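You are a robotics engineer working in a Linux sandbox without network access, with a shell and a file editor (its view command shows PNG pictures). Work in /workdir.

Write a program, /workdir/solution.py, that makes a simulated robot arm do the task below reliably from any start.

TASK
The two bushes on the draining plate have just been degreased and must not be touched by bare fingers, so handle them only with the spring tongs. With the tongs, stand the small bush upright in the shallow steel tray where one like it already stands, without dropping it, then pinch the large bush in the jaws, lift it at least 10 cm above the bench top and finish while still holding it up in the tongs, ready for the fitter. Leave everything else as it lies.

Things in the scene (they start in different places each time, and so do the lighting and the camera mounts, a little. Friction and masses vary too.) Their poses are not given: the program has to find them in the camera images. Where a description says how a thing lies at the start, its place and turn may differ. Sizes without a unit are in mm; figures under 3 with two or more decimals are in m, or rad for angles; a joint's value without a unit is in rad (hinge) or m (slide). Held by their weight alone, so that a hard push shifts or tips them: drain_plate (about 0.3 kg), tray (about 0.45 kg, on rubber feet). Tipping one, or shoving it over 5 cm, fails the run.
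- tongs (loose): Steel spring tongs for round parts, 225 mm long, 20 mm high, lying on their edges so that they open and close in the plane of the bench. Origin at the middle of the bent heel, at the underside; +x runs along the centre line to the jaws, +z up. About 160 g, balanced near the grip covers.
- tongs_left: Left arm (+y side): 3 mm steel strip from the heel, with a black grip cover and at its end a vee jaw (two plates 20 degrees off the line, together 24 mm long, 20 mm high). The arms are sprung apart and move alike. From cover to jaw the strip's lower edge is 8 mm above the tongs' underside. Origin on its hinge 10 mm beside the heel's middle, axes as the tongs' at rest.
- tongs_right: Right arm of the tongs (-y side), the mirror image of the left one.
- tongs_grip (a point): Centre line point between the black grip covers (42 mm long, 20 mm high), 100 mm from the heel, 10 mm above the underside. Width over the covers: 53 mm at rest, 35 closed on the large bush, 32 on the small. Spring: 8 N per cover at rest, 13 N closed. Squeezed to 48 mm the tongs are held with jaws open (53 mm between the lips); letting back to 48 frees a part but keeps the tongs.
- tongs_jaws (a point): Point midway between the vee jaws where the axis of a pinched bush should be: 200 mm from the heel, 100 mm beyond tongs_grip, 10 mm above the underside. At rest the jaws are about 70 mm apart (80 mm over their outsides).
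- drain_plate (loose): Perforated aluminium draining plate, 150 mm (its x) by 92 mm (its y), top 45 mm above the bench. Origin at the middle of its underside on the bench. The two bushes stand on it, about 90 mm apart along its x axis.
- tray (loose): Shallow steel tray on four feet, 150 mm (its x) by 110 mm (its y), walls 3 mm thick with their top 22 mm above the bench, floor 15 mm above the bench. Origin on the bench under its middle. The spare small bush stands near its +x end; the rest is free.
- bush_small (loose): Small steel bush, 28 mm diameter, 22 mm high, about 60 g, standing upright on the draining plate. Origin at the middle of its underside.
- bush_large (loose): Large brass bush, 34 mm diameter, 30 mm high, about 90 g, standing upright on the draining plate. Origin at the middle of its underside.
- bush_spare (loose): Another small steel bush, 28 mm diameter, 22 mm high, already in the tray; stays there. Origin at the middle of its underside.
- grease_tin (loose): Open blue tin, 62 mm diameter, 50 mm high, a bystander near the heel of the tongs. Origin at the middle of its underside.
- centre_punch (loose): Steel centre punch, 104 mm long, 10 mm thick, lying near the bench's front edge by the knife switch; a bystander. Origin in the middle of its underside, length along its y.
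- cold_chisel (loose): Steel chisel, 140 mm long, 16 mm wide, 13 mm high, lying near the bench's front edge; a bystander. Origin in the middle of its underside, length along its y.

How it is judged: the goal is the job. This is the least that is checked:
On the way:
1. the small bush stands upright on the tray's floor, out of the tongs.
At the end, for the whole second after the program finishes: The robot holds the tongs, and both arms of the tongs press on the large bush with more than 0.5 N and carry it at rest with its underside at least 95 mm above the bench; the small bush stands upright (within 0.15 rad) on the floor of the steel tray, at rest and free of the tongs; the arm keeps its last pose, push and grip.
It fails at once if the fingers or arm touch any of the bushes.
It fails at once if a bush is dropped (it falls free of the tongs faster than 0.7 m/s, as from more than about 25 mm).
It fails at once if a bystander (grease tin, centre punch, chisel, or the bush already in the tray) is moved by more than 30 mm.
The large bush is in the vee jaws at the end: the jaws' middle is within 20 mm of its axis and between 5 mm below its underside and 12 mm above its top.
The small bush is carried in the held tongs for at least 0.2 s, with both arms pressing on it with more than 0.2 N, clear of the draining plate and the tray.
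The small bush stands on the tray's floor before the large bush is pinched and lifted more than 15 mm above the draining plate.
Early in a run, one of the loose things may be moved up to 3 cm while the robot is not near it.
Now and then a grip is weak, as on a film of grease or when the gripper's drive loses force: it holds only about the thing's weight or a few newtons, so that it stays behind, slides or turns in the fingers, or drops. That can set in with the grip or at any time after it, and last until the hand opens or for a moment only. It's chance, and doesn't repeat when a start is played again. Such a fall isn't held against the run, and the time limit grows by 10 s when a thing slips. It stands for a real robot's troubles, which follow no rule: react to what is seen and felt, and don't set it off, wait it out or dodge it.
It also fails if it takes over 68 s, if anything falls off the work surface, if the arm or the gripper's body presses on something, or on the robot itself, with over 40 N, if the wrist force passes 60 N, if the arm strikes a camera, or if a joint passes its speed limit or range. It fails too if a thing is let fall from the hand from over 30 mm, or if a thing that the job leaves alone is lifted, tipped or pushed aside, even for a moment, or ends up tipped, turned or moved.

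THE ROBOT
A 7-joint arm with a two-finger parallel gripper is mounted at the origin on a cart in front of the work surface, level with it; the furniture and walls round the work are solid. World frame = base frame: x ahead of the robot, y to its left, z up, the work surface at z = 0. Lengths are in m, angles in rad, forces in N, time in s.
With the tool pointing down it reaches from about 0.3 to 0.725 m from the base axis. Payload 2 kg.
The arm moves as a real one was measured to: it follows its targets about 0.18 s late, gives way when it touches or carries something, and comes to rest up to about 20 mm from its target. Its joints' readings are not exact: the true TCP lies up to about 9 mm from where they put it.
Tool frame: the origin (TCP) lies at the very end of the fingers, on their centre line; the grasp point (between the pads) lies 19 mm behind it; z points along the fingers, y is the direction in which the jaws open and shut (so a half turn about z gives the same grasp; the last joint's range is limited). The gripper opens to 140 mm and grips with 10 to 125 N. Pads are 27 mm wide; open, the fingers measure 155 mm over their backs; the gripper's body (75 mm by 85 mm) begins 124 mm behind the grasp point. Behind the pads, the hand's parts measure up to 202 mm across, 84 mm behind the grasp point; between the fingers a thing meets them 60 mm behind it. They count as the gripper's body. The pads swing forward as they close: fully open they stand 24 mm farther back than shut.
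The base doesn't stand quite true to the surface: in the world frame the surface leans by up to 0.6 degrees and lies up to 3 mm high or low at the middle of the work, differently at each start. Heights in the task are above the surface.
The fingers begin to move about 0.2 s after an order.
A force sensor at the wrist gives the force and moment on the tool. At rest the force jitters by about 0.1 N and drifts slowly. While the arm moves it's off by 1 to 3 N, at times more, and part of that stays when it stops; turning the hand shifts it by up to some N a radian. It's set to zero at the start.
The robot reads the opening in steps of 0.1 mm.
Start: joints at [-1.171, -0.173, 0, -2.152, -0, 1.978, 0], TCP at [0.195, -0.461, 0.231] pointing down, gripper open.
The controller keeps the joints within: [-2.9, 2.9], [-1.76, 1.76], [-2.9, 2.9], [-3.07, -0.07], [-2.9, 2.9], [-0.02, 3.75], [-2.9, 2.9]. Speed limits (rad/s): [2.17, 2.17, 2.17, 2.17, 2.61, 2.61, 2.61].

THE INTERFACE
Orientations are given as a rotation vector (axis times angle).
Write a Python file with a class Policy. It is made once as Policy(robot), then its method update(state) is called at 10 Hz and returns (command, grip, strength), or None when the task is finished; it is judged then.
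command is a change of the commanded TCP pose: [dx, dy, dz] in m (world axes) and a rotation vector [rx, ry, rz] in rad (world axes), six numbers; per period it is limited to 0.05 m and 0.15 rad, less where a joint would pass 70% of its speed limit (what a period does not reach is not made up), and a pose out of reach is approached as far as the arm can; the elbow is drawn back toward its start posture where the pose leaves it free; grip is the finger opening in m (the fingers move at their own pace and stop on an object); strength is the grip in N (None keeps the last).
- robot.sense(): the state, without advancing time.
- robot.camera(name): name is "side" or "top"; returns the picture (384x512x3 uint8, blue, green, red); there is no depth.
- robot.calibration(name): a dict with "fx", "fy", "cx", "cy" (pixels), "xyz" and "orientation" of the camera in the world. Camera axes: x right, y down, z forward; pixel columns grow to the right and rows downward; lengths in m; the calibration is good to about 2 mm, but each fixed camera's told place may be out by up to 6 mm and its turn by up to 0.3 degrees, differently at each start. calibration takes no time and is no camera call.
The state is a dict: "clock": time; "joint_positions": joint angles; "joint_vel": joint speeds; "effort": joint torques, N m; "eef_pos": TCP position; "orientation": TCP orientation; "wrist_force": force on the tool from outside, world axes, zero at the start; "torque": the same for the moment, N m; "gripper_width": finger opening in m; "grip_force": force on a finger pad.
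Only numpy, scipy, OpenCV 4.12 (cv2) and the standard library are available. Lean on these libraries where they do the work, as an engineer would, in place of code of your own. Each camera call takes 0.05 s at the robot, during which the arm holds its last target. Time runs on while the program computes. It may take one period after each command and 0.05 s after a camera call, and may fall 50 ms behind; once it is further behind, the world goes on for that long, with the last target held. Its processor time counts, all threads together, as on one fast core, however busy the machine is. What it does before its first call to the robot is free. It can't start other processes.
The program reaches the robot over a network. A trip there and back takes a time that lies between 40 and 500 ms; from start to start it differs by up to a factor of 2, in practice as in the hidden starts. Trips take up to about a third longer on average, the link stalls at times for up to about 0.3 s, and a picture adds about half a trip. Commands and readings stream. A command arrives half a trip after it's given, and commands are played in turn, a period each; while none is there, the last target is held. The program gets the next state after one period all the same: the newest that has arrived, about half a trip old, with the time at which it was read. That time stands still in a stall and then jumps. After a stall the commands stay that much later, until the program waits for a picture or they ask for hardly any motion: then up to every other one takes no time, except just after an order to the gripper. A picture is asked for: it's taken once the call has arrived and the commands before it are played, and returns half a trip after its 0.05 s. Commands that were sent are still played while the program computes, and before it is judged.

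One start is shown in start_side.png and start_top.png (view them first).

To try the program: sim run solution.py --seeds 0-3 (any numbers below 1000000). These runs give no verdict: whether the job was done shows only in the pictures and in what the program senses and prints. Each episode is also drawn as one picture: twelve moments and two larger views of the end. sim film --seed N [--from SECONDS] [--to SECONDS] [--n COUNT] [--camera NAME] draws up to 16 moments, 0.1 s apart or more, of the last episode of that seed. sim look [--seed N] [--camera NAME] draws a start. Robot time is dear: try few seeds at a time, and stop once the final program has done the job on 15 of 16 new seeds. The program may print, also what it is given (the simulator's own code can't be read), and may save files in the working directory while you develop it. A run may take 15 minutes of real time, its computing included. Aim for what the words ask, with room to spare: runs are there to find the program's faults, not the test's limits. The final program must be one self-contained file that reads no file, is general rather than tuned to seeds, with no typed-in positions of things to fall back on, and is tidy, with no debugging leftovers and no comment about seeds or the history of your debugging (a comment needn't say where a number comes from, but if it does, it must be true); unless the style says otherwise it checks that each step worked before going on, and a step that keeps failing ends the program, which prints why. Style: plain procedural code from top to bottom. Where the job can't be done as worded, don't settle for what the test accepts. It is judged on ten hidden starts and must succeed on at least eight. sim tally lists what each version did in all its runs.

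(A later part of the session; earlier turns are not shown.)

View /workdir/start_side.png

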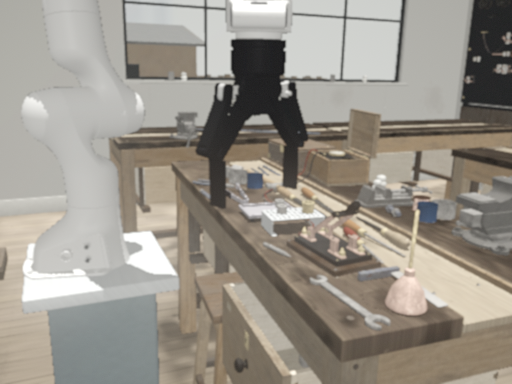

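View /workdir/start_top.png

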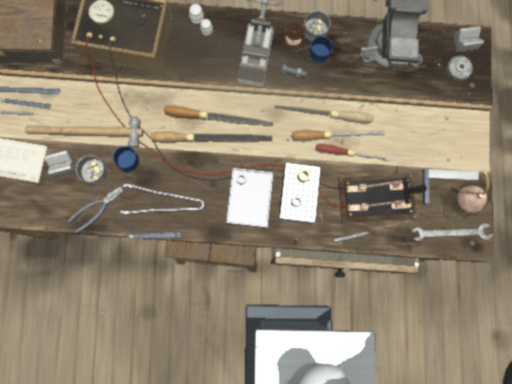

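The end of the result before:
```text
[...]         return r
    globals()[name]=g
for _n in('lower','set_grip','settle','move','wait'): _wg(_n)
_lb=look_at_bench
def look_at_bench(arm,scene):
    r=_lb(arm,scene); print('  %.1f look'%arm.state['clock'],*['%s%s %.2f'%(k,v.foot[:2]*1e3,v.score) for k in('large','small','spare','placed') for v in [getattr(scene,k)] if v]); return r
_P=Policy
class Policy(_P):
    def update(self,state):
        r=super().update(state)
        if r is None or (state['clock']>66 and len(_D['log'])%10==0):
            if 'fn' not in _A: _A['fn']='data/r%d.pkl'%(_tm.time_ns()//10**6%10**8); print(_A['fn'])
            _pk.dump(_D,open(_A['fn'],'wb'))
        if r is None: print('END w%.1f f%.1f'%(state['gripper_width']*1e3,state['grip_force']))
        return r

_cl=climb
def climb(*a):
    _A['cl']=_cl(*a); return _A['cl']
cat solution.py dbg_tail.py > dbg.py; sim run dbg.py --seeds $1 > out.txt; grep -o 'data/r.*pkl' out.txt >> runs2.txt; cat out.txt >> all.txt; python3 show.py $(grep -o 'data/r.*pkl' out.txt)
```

```bash
cd /workdir && sim run solution.py --seeds 100-107 2>&1 | tee final1.txt
```

```text
seed 100: ran (42.68 s, 0.9 s of it while the program computed)
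  peaks (forces smoothed over 0.04 s; joint_speed as a share of its limit): {'wrist_N': 6.84, 'joint_speed': 0.4}
  printed:
    Done: the small bush is in the tray and the large one is held up.
seed 101: ran (44.09 s, 0.94 s of it while the program computed)
  peaks (forces smoothed over 0.04 s; joint_speed as a share of its limit): {'wrist_N': 8.68, 'joint_speed': 0.39}
  printed:
    Done: the small bush is in the tray and the large one is held up.
seed 102: ran (44.27 s, 0.89 s of it while the program computed)
  peaks (forces smoothed over 0.04 s; joint_speed as a share of its limit): {'wrist_N': 6.4, 'joint_speed': 0.51}
  printed:
    Done: the small bush is in the tray and the large one is held up.
seed 103: ran (41.63 s, 0.74 s of it while the program computed)
  peaks (forces smoothed over 0.04 s; joint_speed as a share of its limit): {'wrist_N': 9.57, 'joint_speed': 0.5}
  printed:
    Done: the small bush is in the tray and the large one is held up.
seed 104: ran (41.83 s, 0.63 s of it while the program computed)
  peaks (forces smoothed over 0.04 s; joint_speed as a share of its limit): {'wrist_N': 9.73, 'joint_speed': 0.41}
  printed:
    Done: the small bush is in the tray and the large one is held up.
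seed 105: ran (43.08 s, 0.72 s of it while the program computed)
  peaks (forces smoothed over 0.04 s; joint_speed as a share of its limit): {'wrist_N': 6.48, 'joint_speed': 0.44}
  printed:
    Done: the small bush is in the tray and the large one is held up.
seed 106: ran (42.97 s, 0.73 s of it while the program computed)
  peaks (forces smoothed over 0.04 s; joint_speed as a share of its limit): {'wrist_N': 7.37, 'joint_speed': 0.48}
  printed:
    Done: the small bush is in the tray and the large one is held up.
seed 107: ran (45.6 s, 0.71 s of it while the program computed)
  peaks (forces smoothed over 0.04 s; joint_speed as a share of its limit): {'wrist_N': 8.81, 'joint_speed': 0.5}
  printed:
    Done: the small bush is in the tray and the large one is held up.
seed 100 drawn, picture: /workdir/pics/film_64_100.png
seed 101 drawn, picture: /workdir/pics/film_64_101.png
seed 102 drawn, picture: /workdir/pics/film_64_102.png
seed 103 drawn, picture: /workdir/pics/film_64_103.png
seed 104 drawn, picture: /workdir/pics/film_64_104.png
seed 105 drawn, picture: /workdir/pics/film_64_105.png
seed 106 drawn, picture: /workdir/pics/film_64_106.png
seed 107 drawn, picture: /workdir/pics/film_64_107.png
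8 run
```

View /workdir/pics/film_64_100.png

```bash
cd /workdir && python3 -c "
import cv2;print(cv2.imread('pics/film_64_100.png').shape)"
```

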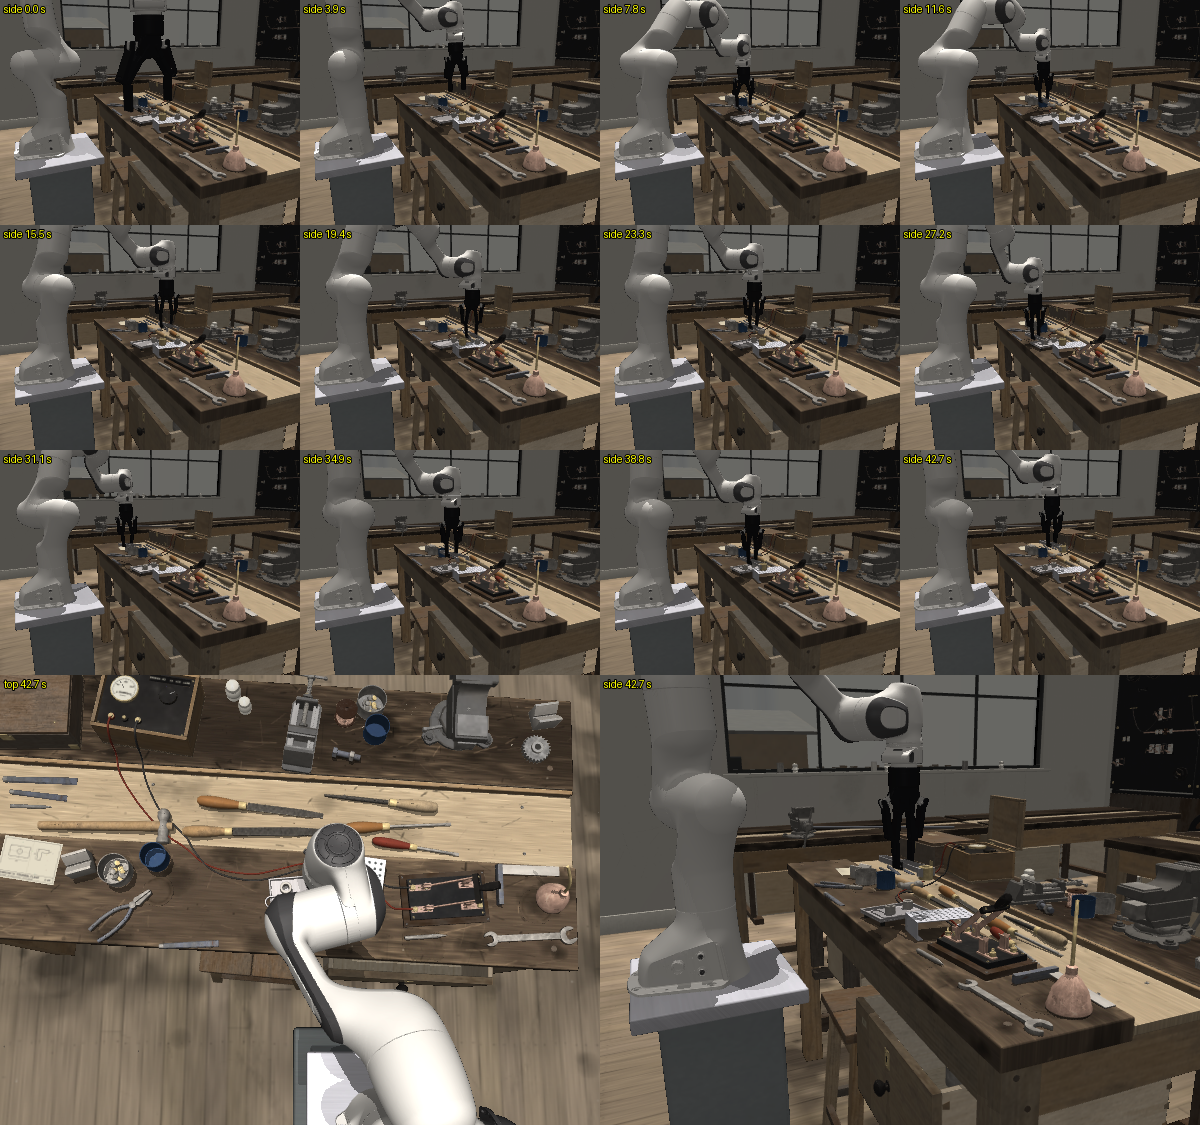

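```text
(1125, 1200, 3)
```

```bash
cd /workdir && sim run solution.py --seeds 108-115 2>&1 | tee final2.txt | grep -v drawn
cat > ends.py <<'E'
import cv2,numpy as np,glob,sys
for k,seeds in enumerate((range(100,108),range(108,116))):
    t=[]
    for s in seeds:
        f=sorted(glob.glob(f'pics/film_*_{s}.png'))[-1]
        im=cv2.imread(f)[675+150:675+290,600+230:600+400]
        im=cv2.resize(im,None,fx=2.8,fy=2.8,interpolation=cv2.INTER_CUBIC)
        im=(255*(im/255.)**0.75).astype(np.uint8)
        cv2.putText(im,str(s),(5,20),0,0.7,(0,255,255),2);t.append(im)
    cv2.imwrite(f'pics/ends{k}.png',np.vstack([np.hstack(t[:4]),np.hstack(t[4:])]))
E
python3 ends.py
```

```text
seed 108: ran (41.79 s, 0.87 s of it while the program computed)
  peaks (forces smoothed over 0.04 s; joint_speed as a share of its limit): {'wrist_N': 8.51, 'joint_speed': 0.46}
  printed:
    Done: the small bush is in the tray and the large one is held up.
seed 109: ran (43.72 s, 0.73 s of it while the program computed)
  peaks (forces smoothed over 0.04 s; joint_speed as a share of its limit): {'wrist_N': 5.39, 'joint_speed': 0.46}
  printed:
    Done: the small bush is in the tray and the large one is held up.
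seed 110: ran (42.29 s, 0.79 s of it while the program computed)
  peaks (forces smoothed over 0.04 s; joint_speed as a share of its limit): {'wrist_N': 7.52, 'joint_speed': 0.38}
  printed:
    Done: the small bush is in the tray and the large one is held up.
seed 111: ran (45.64 s, 0.72 s of it while the program computed)
  peaks (forces smoothed over 0.04 s; joint_speed as a share of its limit): {'wrist_N': 7.25, 'joint_speed': 0.45}
  printed:
    Done: the small bush is in the tray and the large one is held up.
seed 112: ran (42.57 s, 0.65 s of it while the program computed)
  peaks (forces smoothed over 0.04 s; joint_speed as a share of its limit): {'wrist_N': 8.21, 'joint_speed': 0.36}
  printed:
    Done: the small bush is in the tray and the large one is held up.
seed 113: ran (42.42 s, 0.6 s of it while the program computed)
  peaks (forces smoothed over 0.04 s; joint_speed as a share of its limit): {'wrist_N': 8.42, 'joint_speed': 0.48}
  printed:
    Done: the small bush is in the tray and the large one is held up.
seed 114: ran (43.51 s, 0.69 s of it while the program computed)
  peaks (forces smoothed over 0.04 s; joint_speed as a share of its limit): {'wrist_N': 8.01, 'joint_speed': 0.45}
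  printed:
    Done: the small bush is in the tray and the large one is held up.
seed 115: ran (43.05 s, 0.66 s of it while the program computed)
  peaks (forces smoothed over 0.04 s; joint_speed as a share of its limit): {'wrist_N': 9.43, 'joint_speed': 0.36}
  printed:
    Done: the small bush is in the tray and the large one is held up.
8 run
```

View /workdir/pics/ends0.png

View /workdir/pics/ends1.png

```bash
cd /workdir && sim tally | tail -3; grep -nE "open\(|seed|debug|pickle" solution.py
```

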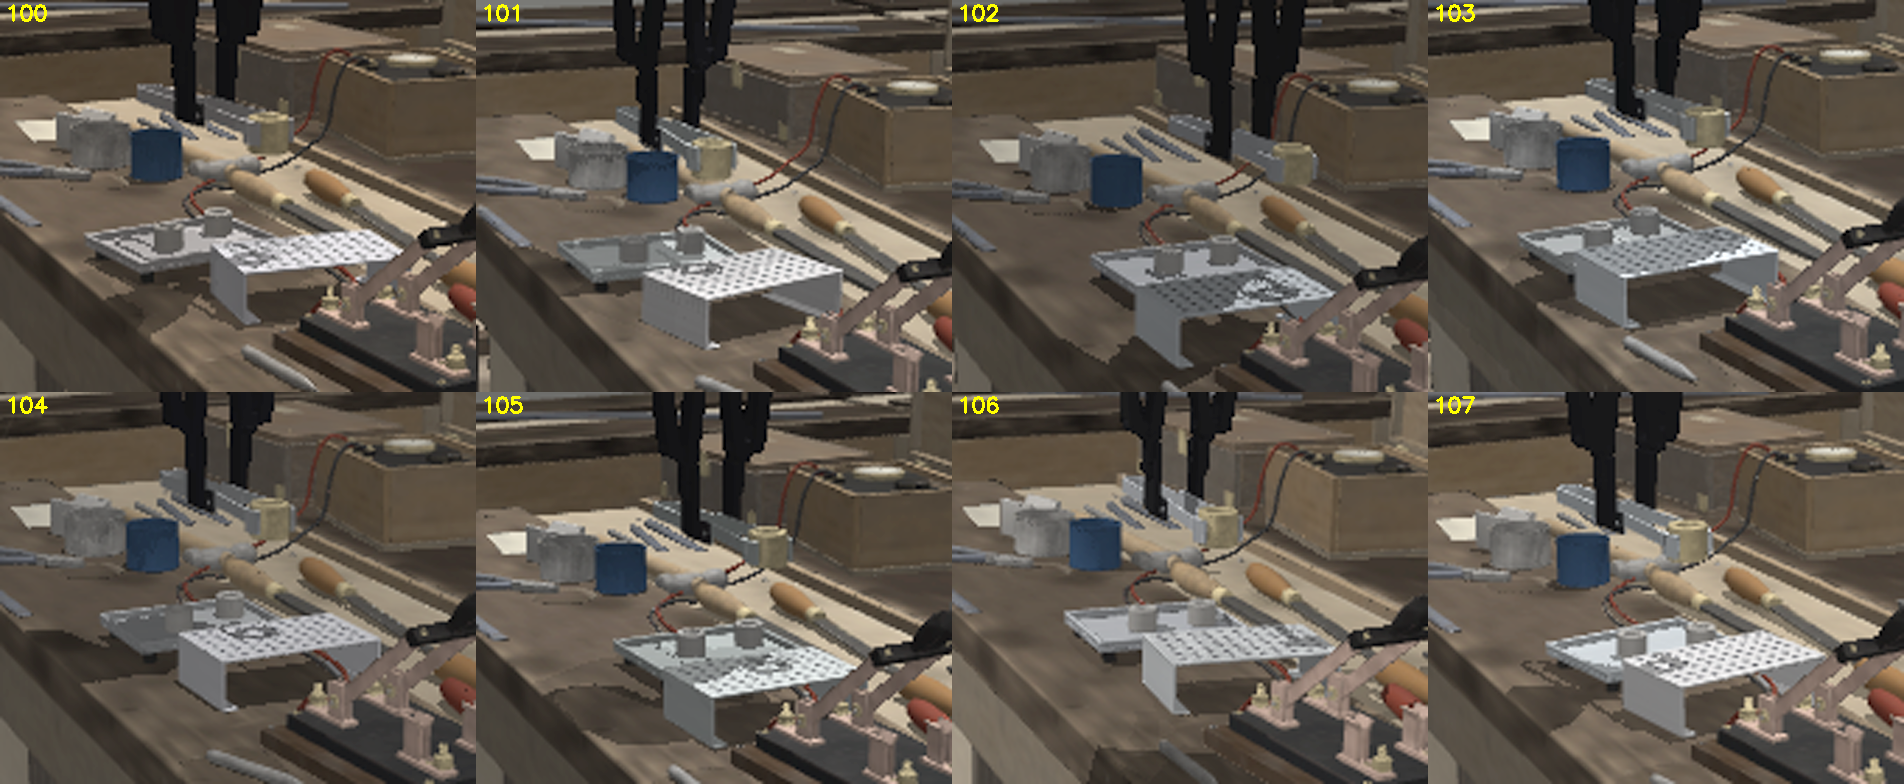

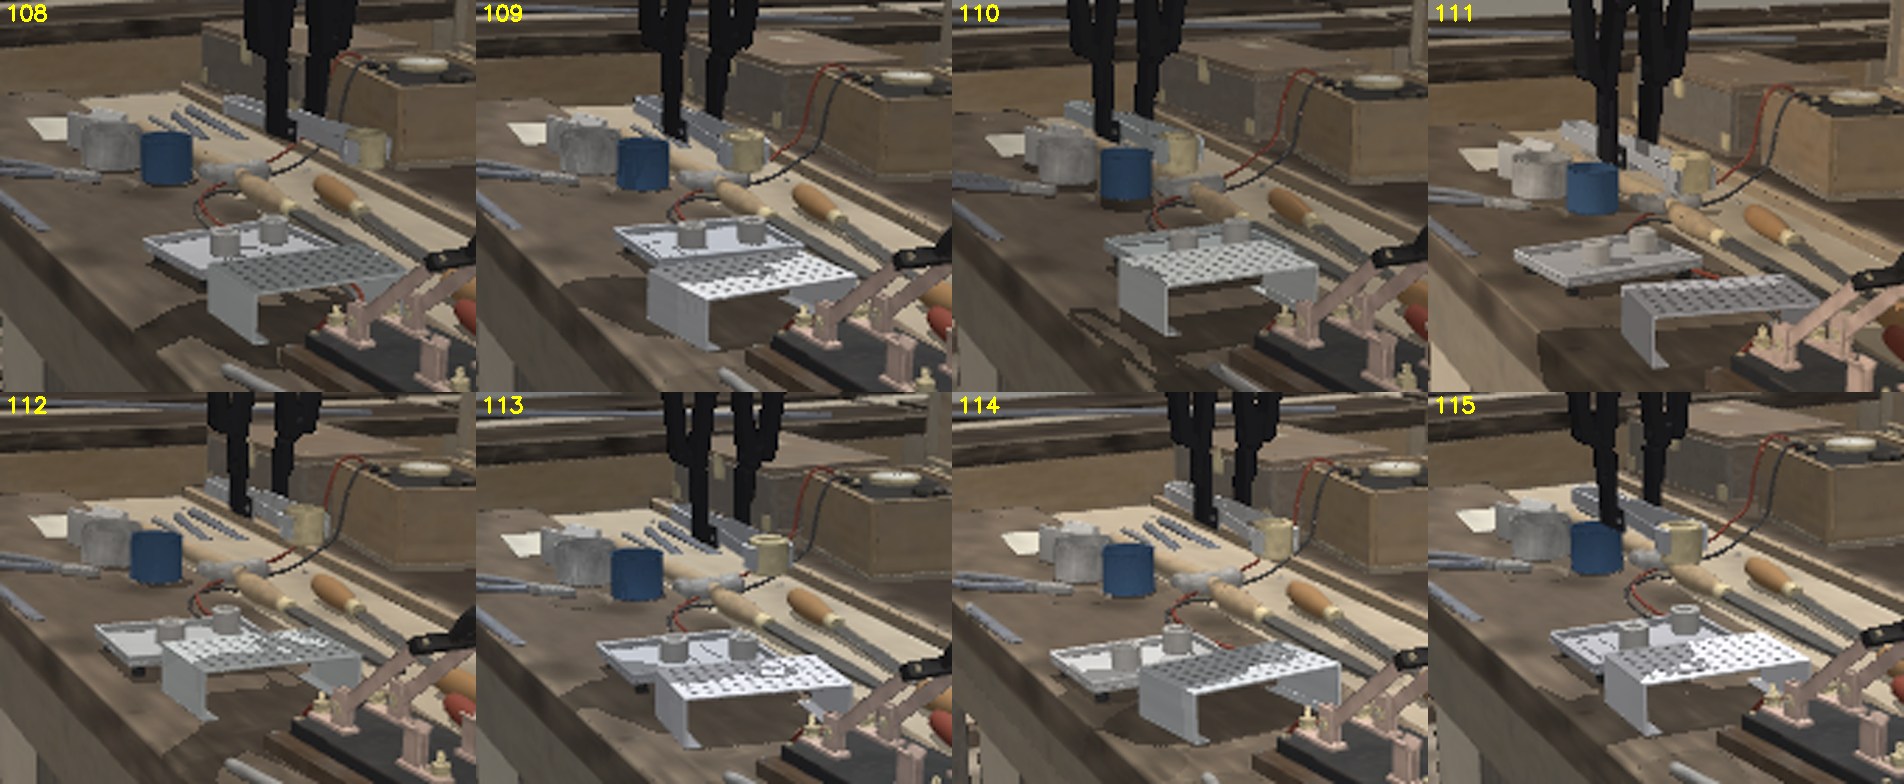

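```text
version 11, ib.py: 1 runs, on seeds 42; peak wrist force 9 N, highest fall 1 mm, largest shift of a thing to be left alone 2 mm
version 12, dbg.py: 1 runs, on seeds 38; peak wrist force 6 N, highest fall 0 mm, largest shift of a thing to be left alone 2 mm
version 13, solution.py as it stands: 16 runs, on seeds 100-115; peak wrist force 10 N, highest fall 0 mm, largest shift of a thing to be left alone 10 mm
```

```bash
cd /workdir && sim tally --help 2>&1 | head -20; sim film --seed 100 --from 0 --to 42 --n 2 --camera top; ls -t pics | head -3; python3 -c "
import cv2,glob,os
f=max(glob.glob('pics/*.png'),key=os.path.getmtime);print(f,cv2.imread(f).shape)"
```

```text
usage: sim tally [-h] [program]

positional arguments:
  program

options:
  -h, --help  show this help message and exit
picture: /workdir/pics/part_0_100.png
part_0_100.png
ends1.png
ends0.png
pics/part_0_100.png (450, 1200, 3)
```

```bash
cd /workdir && mkdir -p cmp && for s in $(seq 100 115); do f=$(sim film --seed $s --from 0 --to 40 --n 2 --camera top | sed 's/picture: //'); cp $f cmp/t$s.png; done; ls cmp
python3 - <<'E'
import cv2,numpy as np
for k in range(2):
    t=[]
    for s in range(100+8*k,108+8*k):
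        im=cv2.imread(f'/workdir/cmp/t{s}.png'); a,b=im[:,:600],im[:,600:]
        g=lambda x:cv2.cvtColor(x,cv2.COLOR_BGR2GRAY)
        o=np.dstack([g(b),g(b),g(a)])[130:320,60:520]
        o=cv2.resize(o,None,fx=2,fy=2,interpolation=cv2.INTER_CUBIC)
        o=(255*(o/255.)**0.7).astype(np.uint8)
        cv2.putText(o,str(s),(5,20),0,0.7,(0,255,255),2);t.append(o)
    cv2.imwrite(f'/workdir/pics/cmp{k}.png',np.vstack([np.hstack(t[i:i+2]) for i in range(0,8,2)]))
E
```

```text
t100.png
t101.png
t102.png
t103.png
t104.png
t105.png
t106.png
t107.png
t108.png
t109.png
t110.png
t111.png
t112.png
t113.png
t114.png
t115.png
```

View /workdir/pics/cmp0.png

View /workdir/pics/cmp1.png

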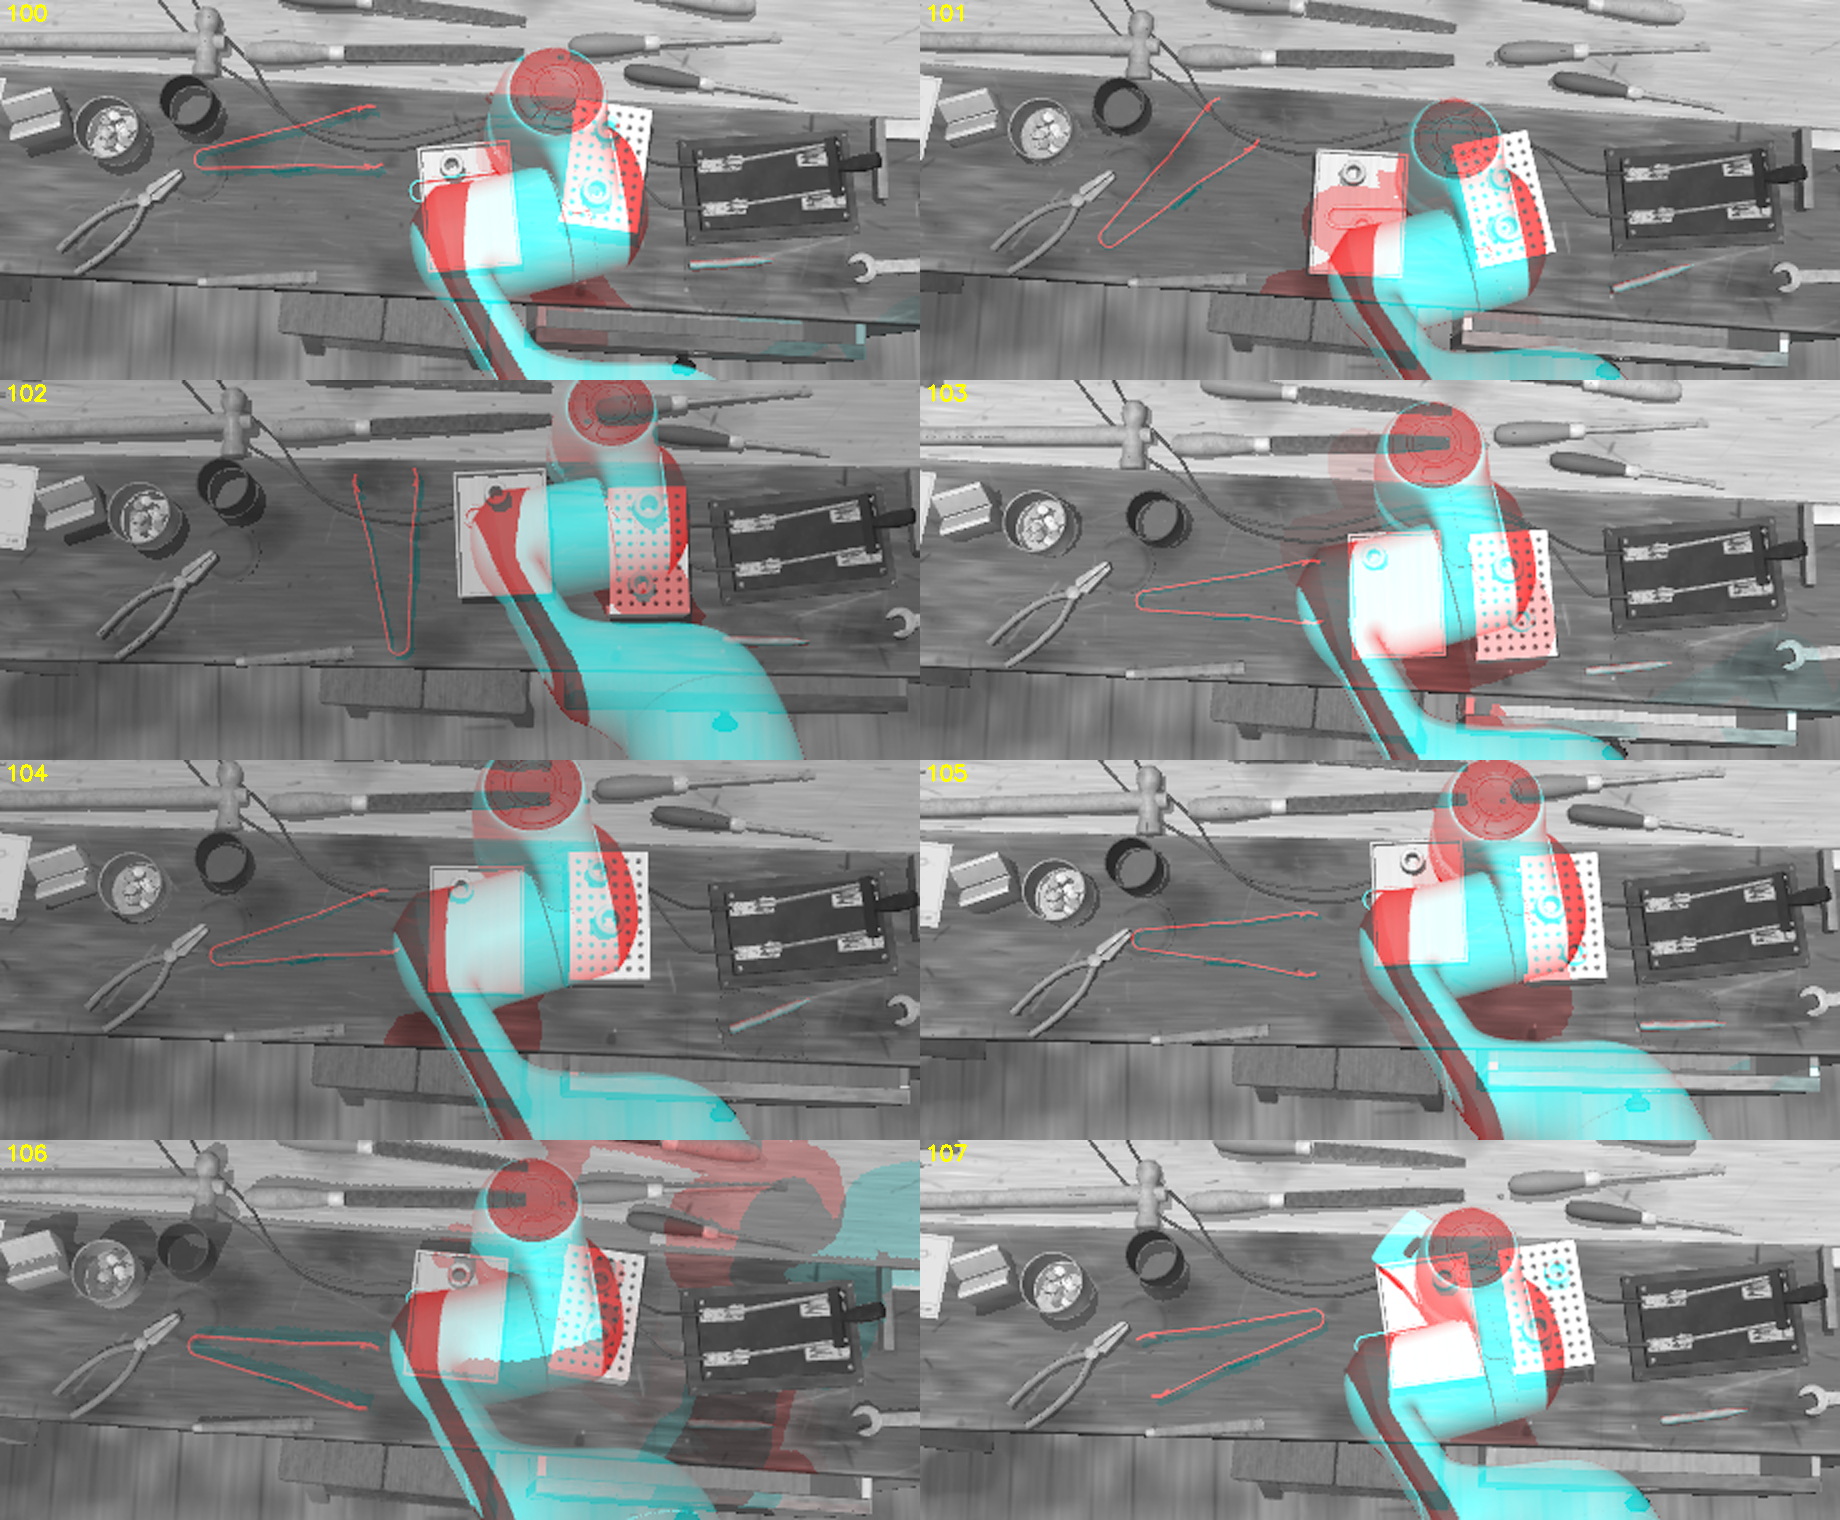

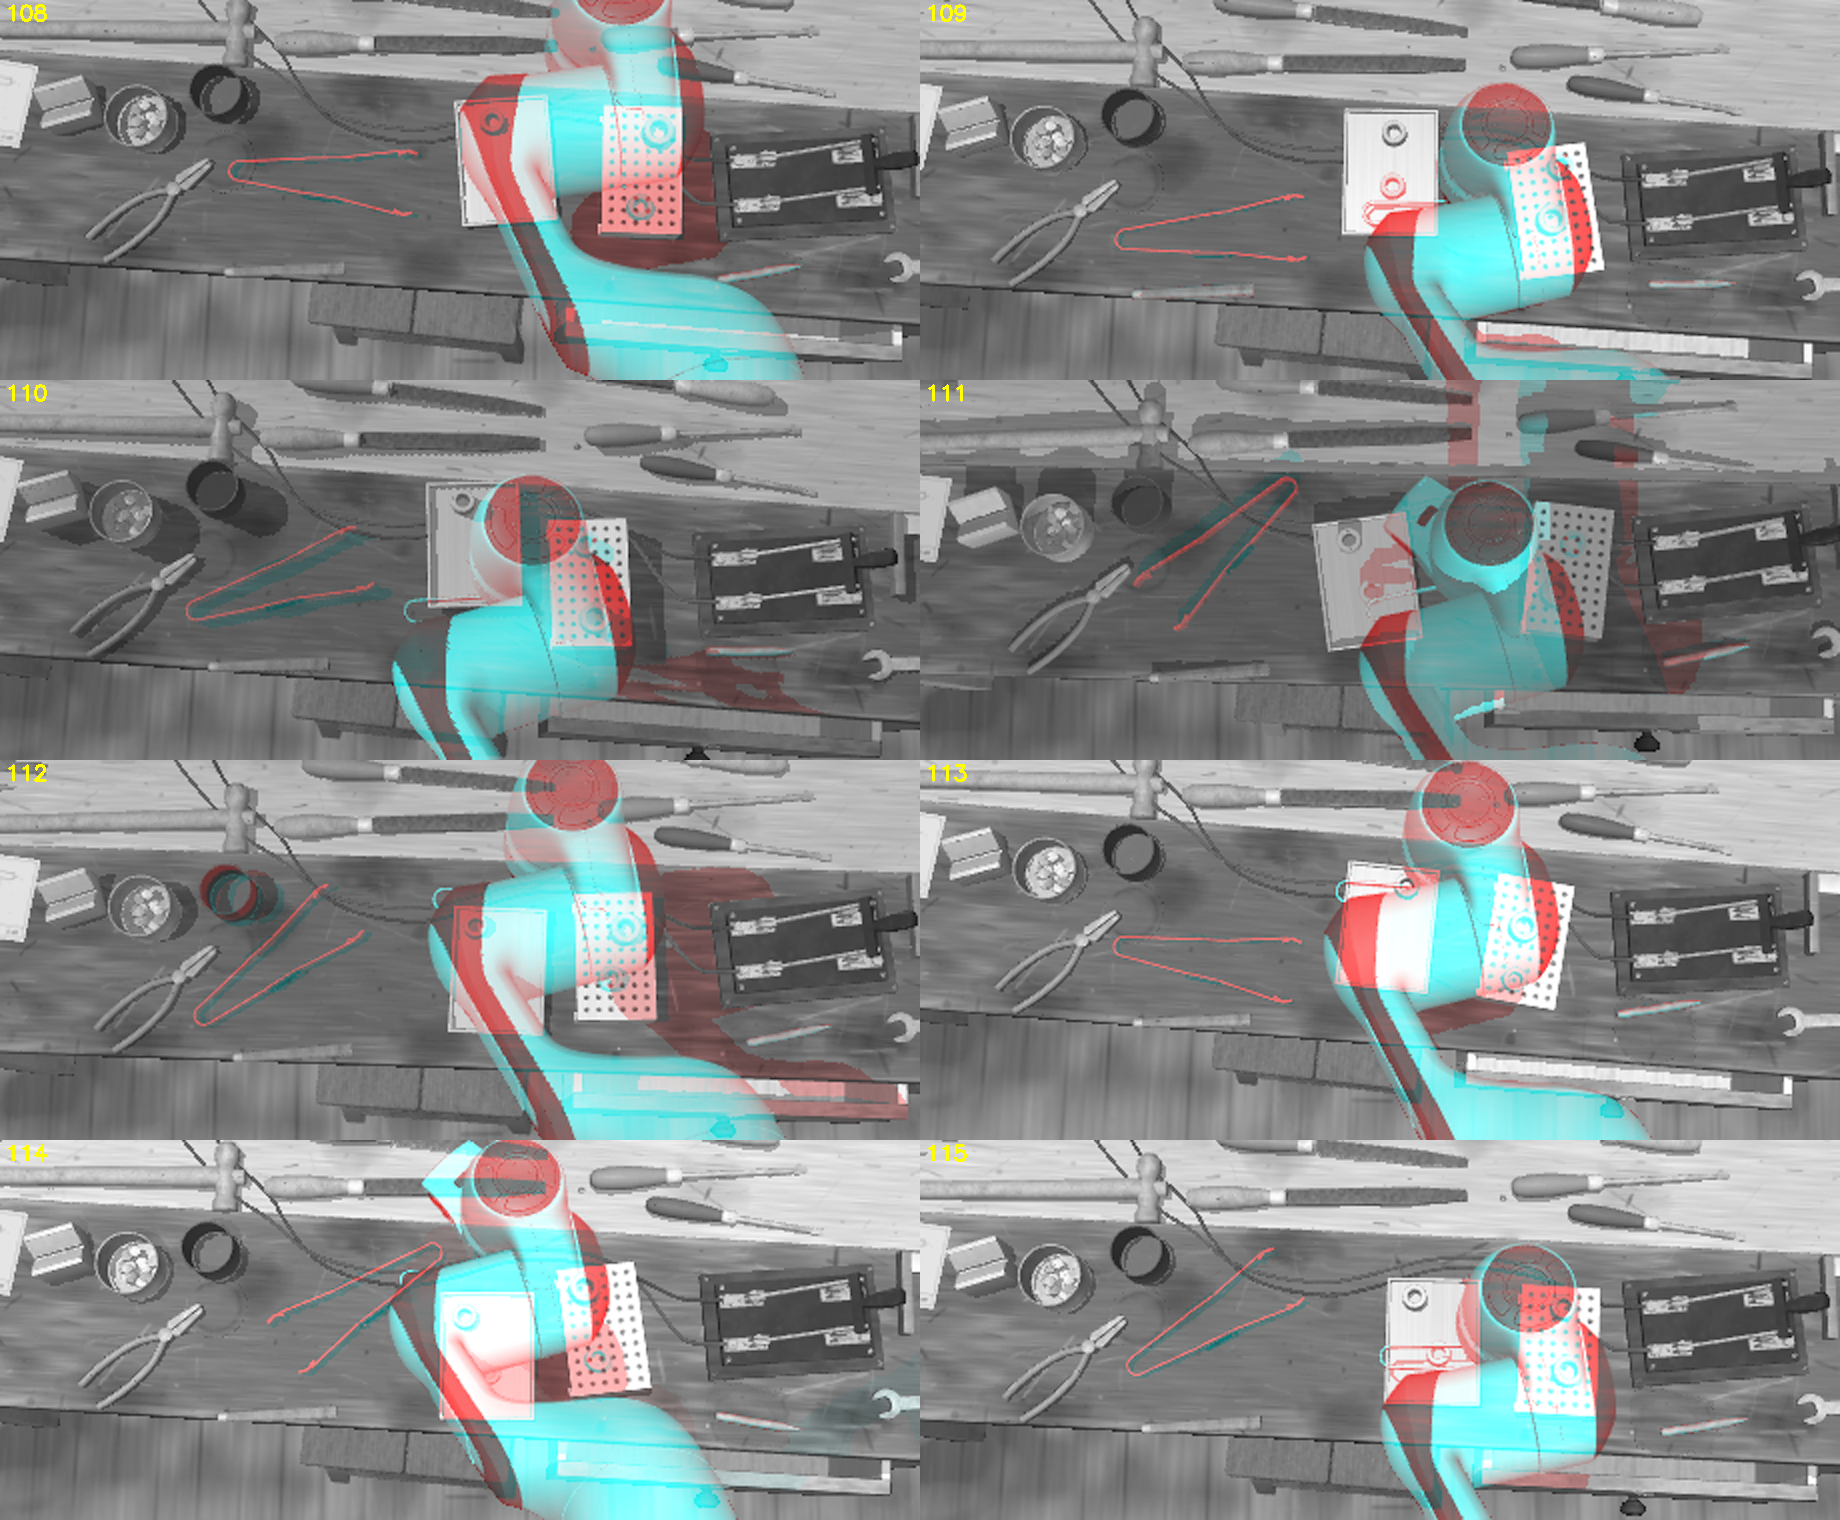

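```bash
cd /workdir && sim film --seed 112 --from 0 --to 15 --n 16 --camera top; sim film --seed 112 --from 5 --to 14 --n 16 --camera side; python3 -c "
import cv2,glob,os
for f in sorted(glob.glob('pics/part*_112.png'),key=os.path.getmtime):print(f,cv2.imread(f).shape)"
```

```text
picture: /workdir/pics/part_17_112.png
picture: /workdir/pics/part_18_112.png
pics/part_13_112.png (450, 1200, 3)
pics/part_17_112.png (900, 1200, 3)
pics/part_18_112.png (900, 1200, 3)
```

View /workdir/pics/part_17_112.png

```bash
cd /workdir && python3 - <<'E'
import cv2,numpy as np
im=cv2.imread('pics/part_17_112.png').astype(float)
for k in range(16):
    t=im[225*(k//4):225*(k//4+1),300*(k%4):300*(k%4+1)][85:115,70:105]
    w=(t[...,0]-t[...,2]-10).clip(0); y,x=np.indices(w.shape)
    print(k,(w*x).sum()/w.sum(),(w*y).sum()/w.sum(),w.sum())
E
```

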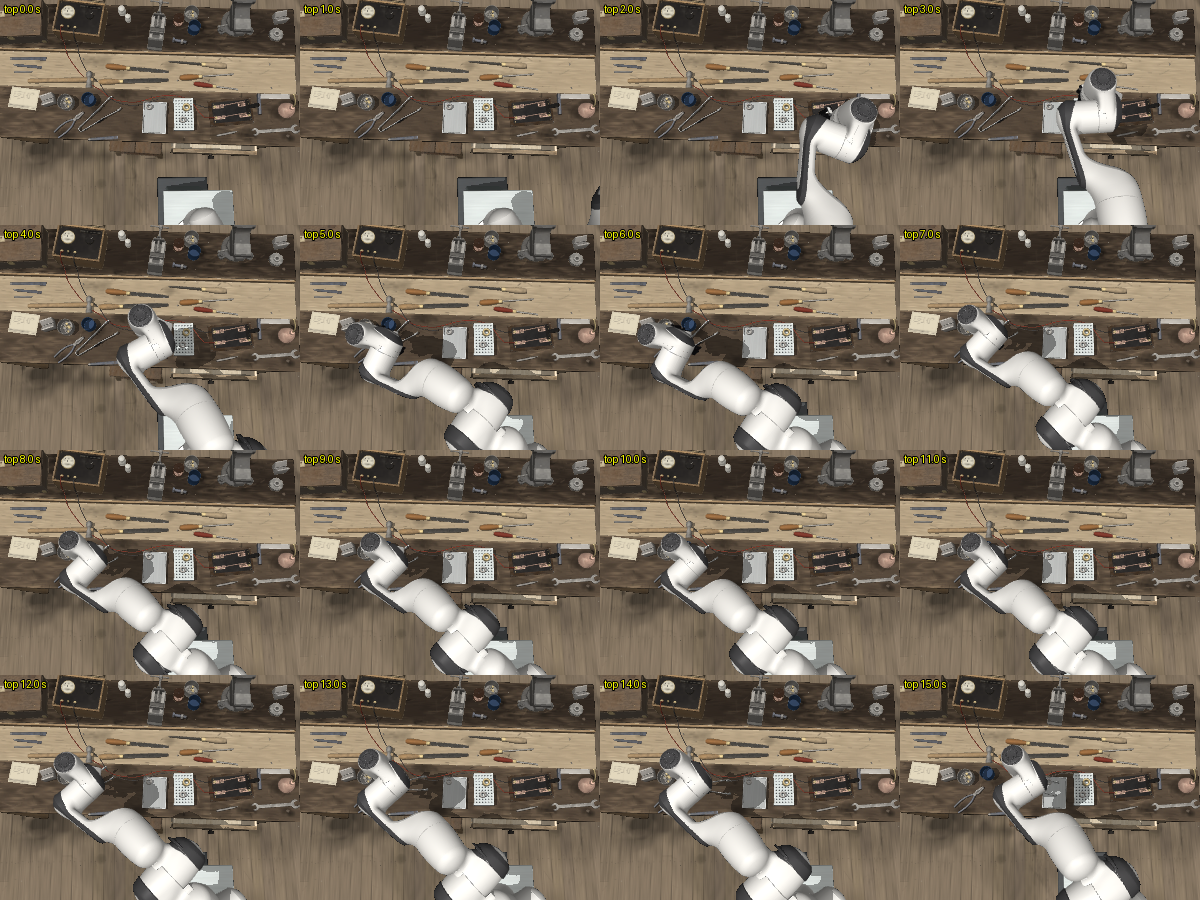

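```text
0 18.62847965738758 13.947002141327623 3736.0
1 18.62847965738758 13.947002141327623 3736.0
2 18.62847965738758 13.947002141327623 3736.0
3 18.62847965738758 13.947002141327623 3736.0
4 18.62847965738758 13.947002141327623 3736.0
5 19.07545973367153 13.17279644895371 3154.0
6 18.710707404349023 13.801266171208368 3633.0
7 nan nan 0.0
8 nan nan 0.0
9 17.971830985915492 6.380281690140845 71.0
10 18.278688524590162 6.39344262295082 61.0
11 18.278688524590162 6.39344262295082 61.0
12 nan nan 0.0
13 nan nan 0.0
14 nan nan 0.0
15 17.14847046413502 12.709388185654008 3792.0
<stdin>:6: RuntimeWarning: invalid value encountered in scalar divide
```

```bash
cd /workdir && for t in 6.0 7.0 7.6 8.2 8.8 9.4 10.2 11.0; do f=$(sim film --seed 112 --from $t --to $(python3 -c "print($t+0.3)") --n 2 --camera side | sed 's/picture: //'); cp $f cmp/s$t.png; done
python3 - <<'E'
import cv2,numpy as np
t=[]
for s in "6.0 7.0 7.6 8.2 8.8 9.4 10.2 11.0".split():
    im=cv2.imread(f'/workdir/cmp/s{s}.png')[110:230,230:350]
    o=cv2.resize(im,None,fx=4,fy=4,interpolation=cv2.INTER_CUBIC)
    o=(255*(o/255.)**0.6).astype(np.uint8)
    cv2.putText(o,s,(5,20),0,0.7,(0,255,255),2);t.append(o)
cv2.imwrite('/workdir/pics/a.png',np.vstack([np.hstack(t[:4]),np.hstack(t[4:])]))
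E
```

View /workdir/pics/a.png

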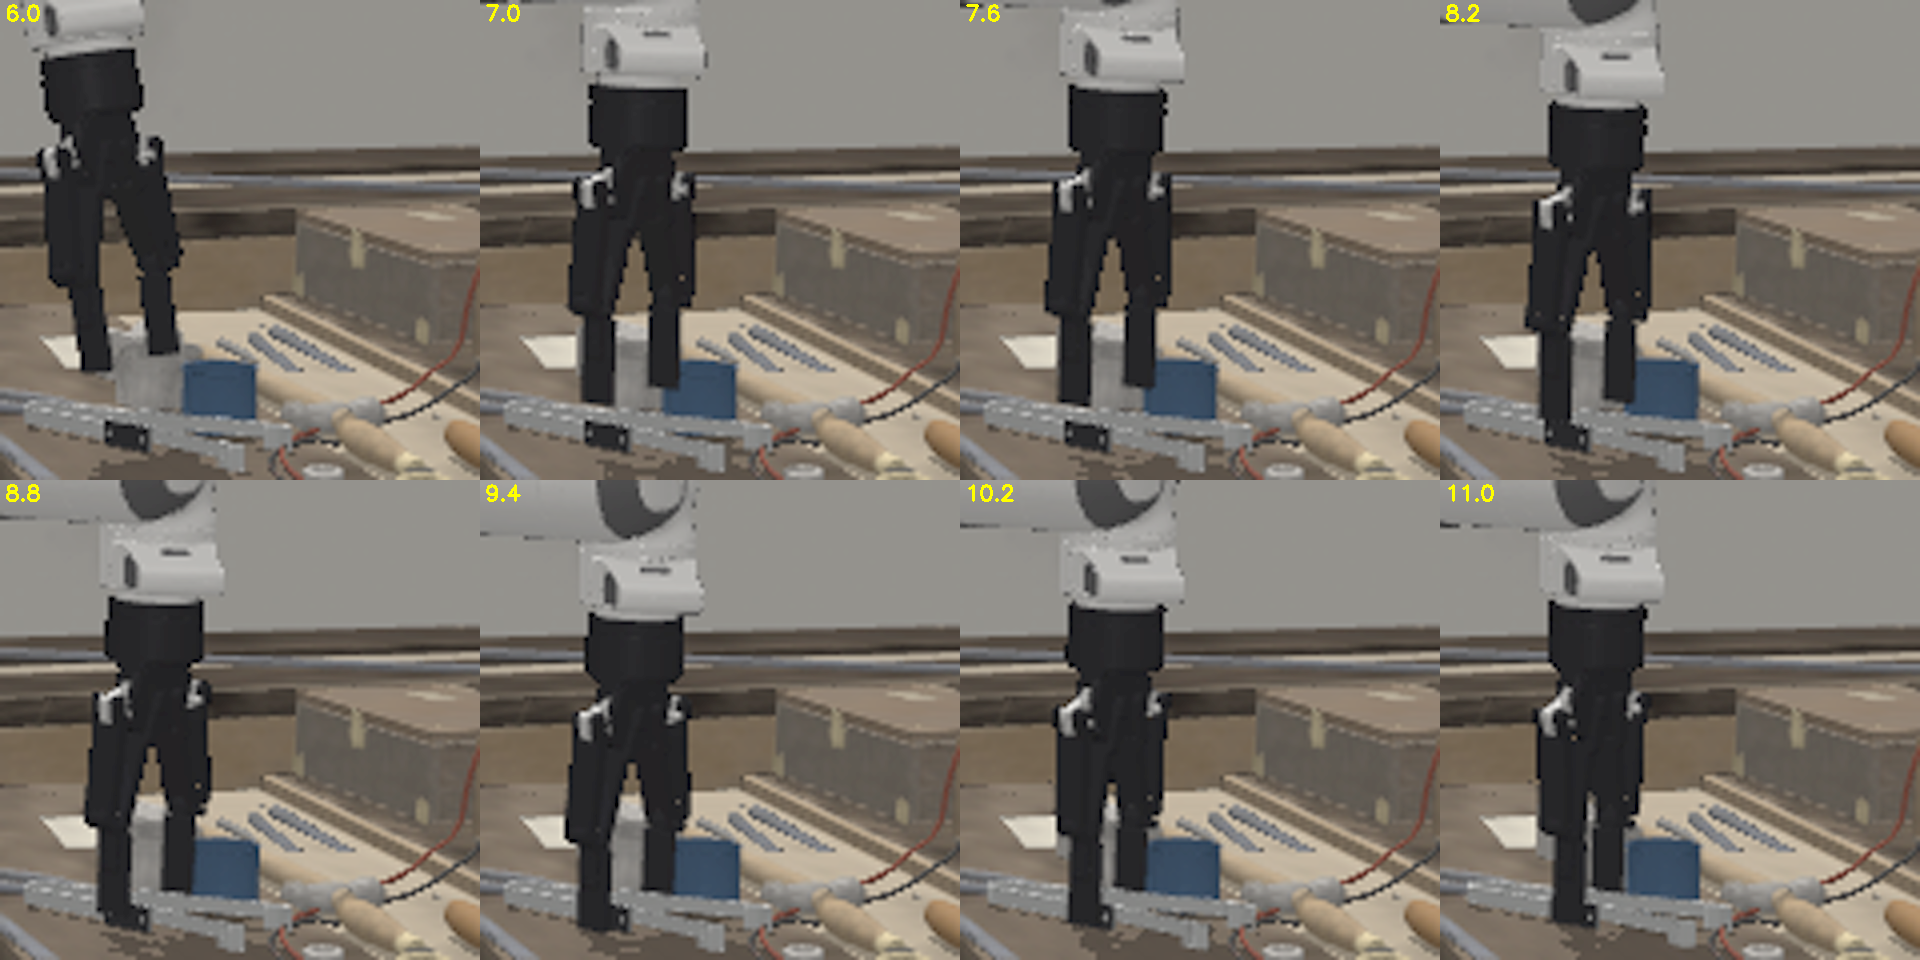

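```bash
cd /workdir && cat showlog.py | head -20; ls data | head -30; ls data | wc -l; python3 - <<'E'
import cv2,numpy as np
im=cv2.imread('/workdir/start_side.png');print(im.shape)
h,w=im.shape[:2]
o=im[0:int(h*.55),int(w*.33):int(w*.65)]
o=cv2.resize(o,None,fx=1000/o.shape[0],fy=1000/o.shape[0],interpolation=cv2.INTER_CUBIC)
cv2.imwrite('/workdir/pics/a.png',(255*(o/255.)**0.5).astype(np.uint8))
E
```

View /workdir/pics/a.png

```text
import pickle,glob,sys,numpy as np
from scipy.spatial.transform import Rotation as Rot
np.set_printoptions(precision=1,suppress=True,linewidth=200,floatmode='fixed')
log=pickle.load(open(sys.argv[1],'rb'))['log']; log=[l for l in log if float(sys.argv[2])<=l['clock']<=float(sys.argv[3])]
for l in log:
    y,p=l['pose'][3:]
    R=Rot.from_euler('ZYX',[y,p,np.pi]); er=(Rot.from_rotvec(l['orientation'])*R.inv()).as_rotvec()
    print('%5.2f'%l['clock'],l['tag'],'z%.0f'%(l['pose'][2]*1e3),(l['eef_pos']-l['pose'][:3])*1e3,'b',l['b']*1e3,'r',(er*1e3).round().astype(int),(l['br']*1e3).round().astype(int),'F',l['wrist_force'],(l['torque']*1e3).round().astype(int),'%.1f %.1f'%(l['gripper_width']*1e3,l['grip_force']))
e15196195.pkl
g4828062547_869.pkl
g4828093347_870.pkl
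g4859191897_929.pkl
g4859357443_930.pkl
g4860040981_932.pkl
g4860058129_938.pkl
g4872511406_964.pkl
g4874583911_967.pkl
g4876294989_970.pkl
g4880372938_973.pkl
g4885224708_996.pkl
g4889199482_1002.pkl
g4889958935_999.pkl
g4892845264_1010.pkl
r15726735.pkl
r15745236.pkl
r16133264.pkl
r16133288.pkl
r16134276.pkl
r16141119.pkl
r16341674.pkl
r16357390.pkl
r16358168.pkl
r16374777.pkl
r16989793.pkl
r16995660.pkl
r16995764.pkl
r16999144.pkl
r17131938.pkl
56
(384, 512, 3)
```

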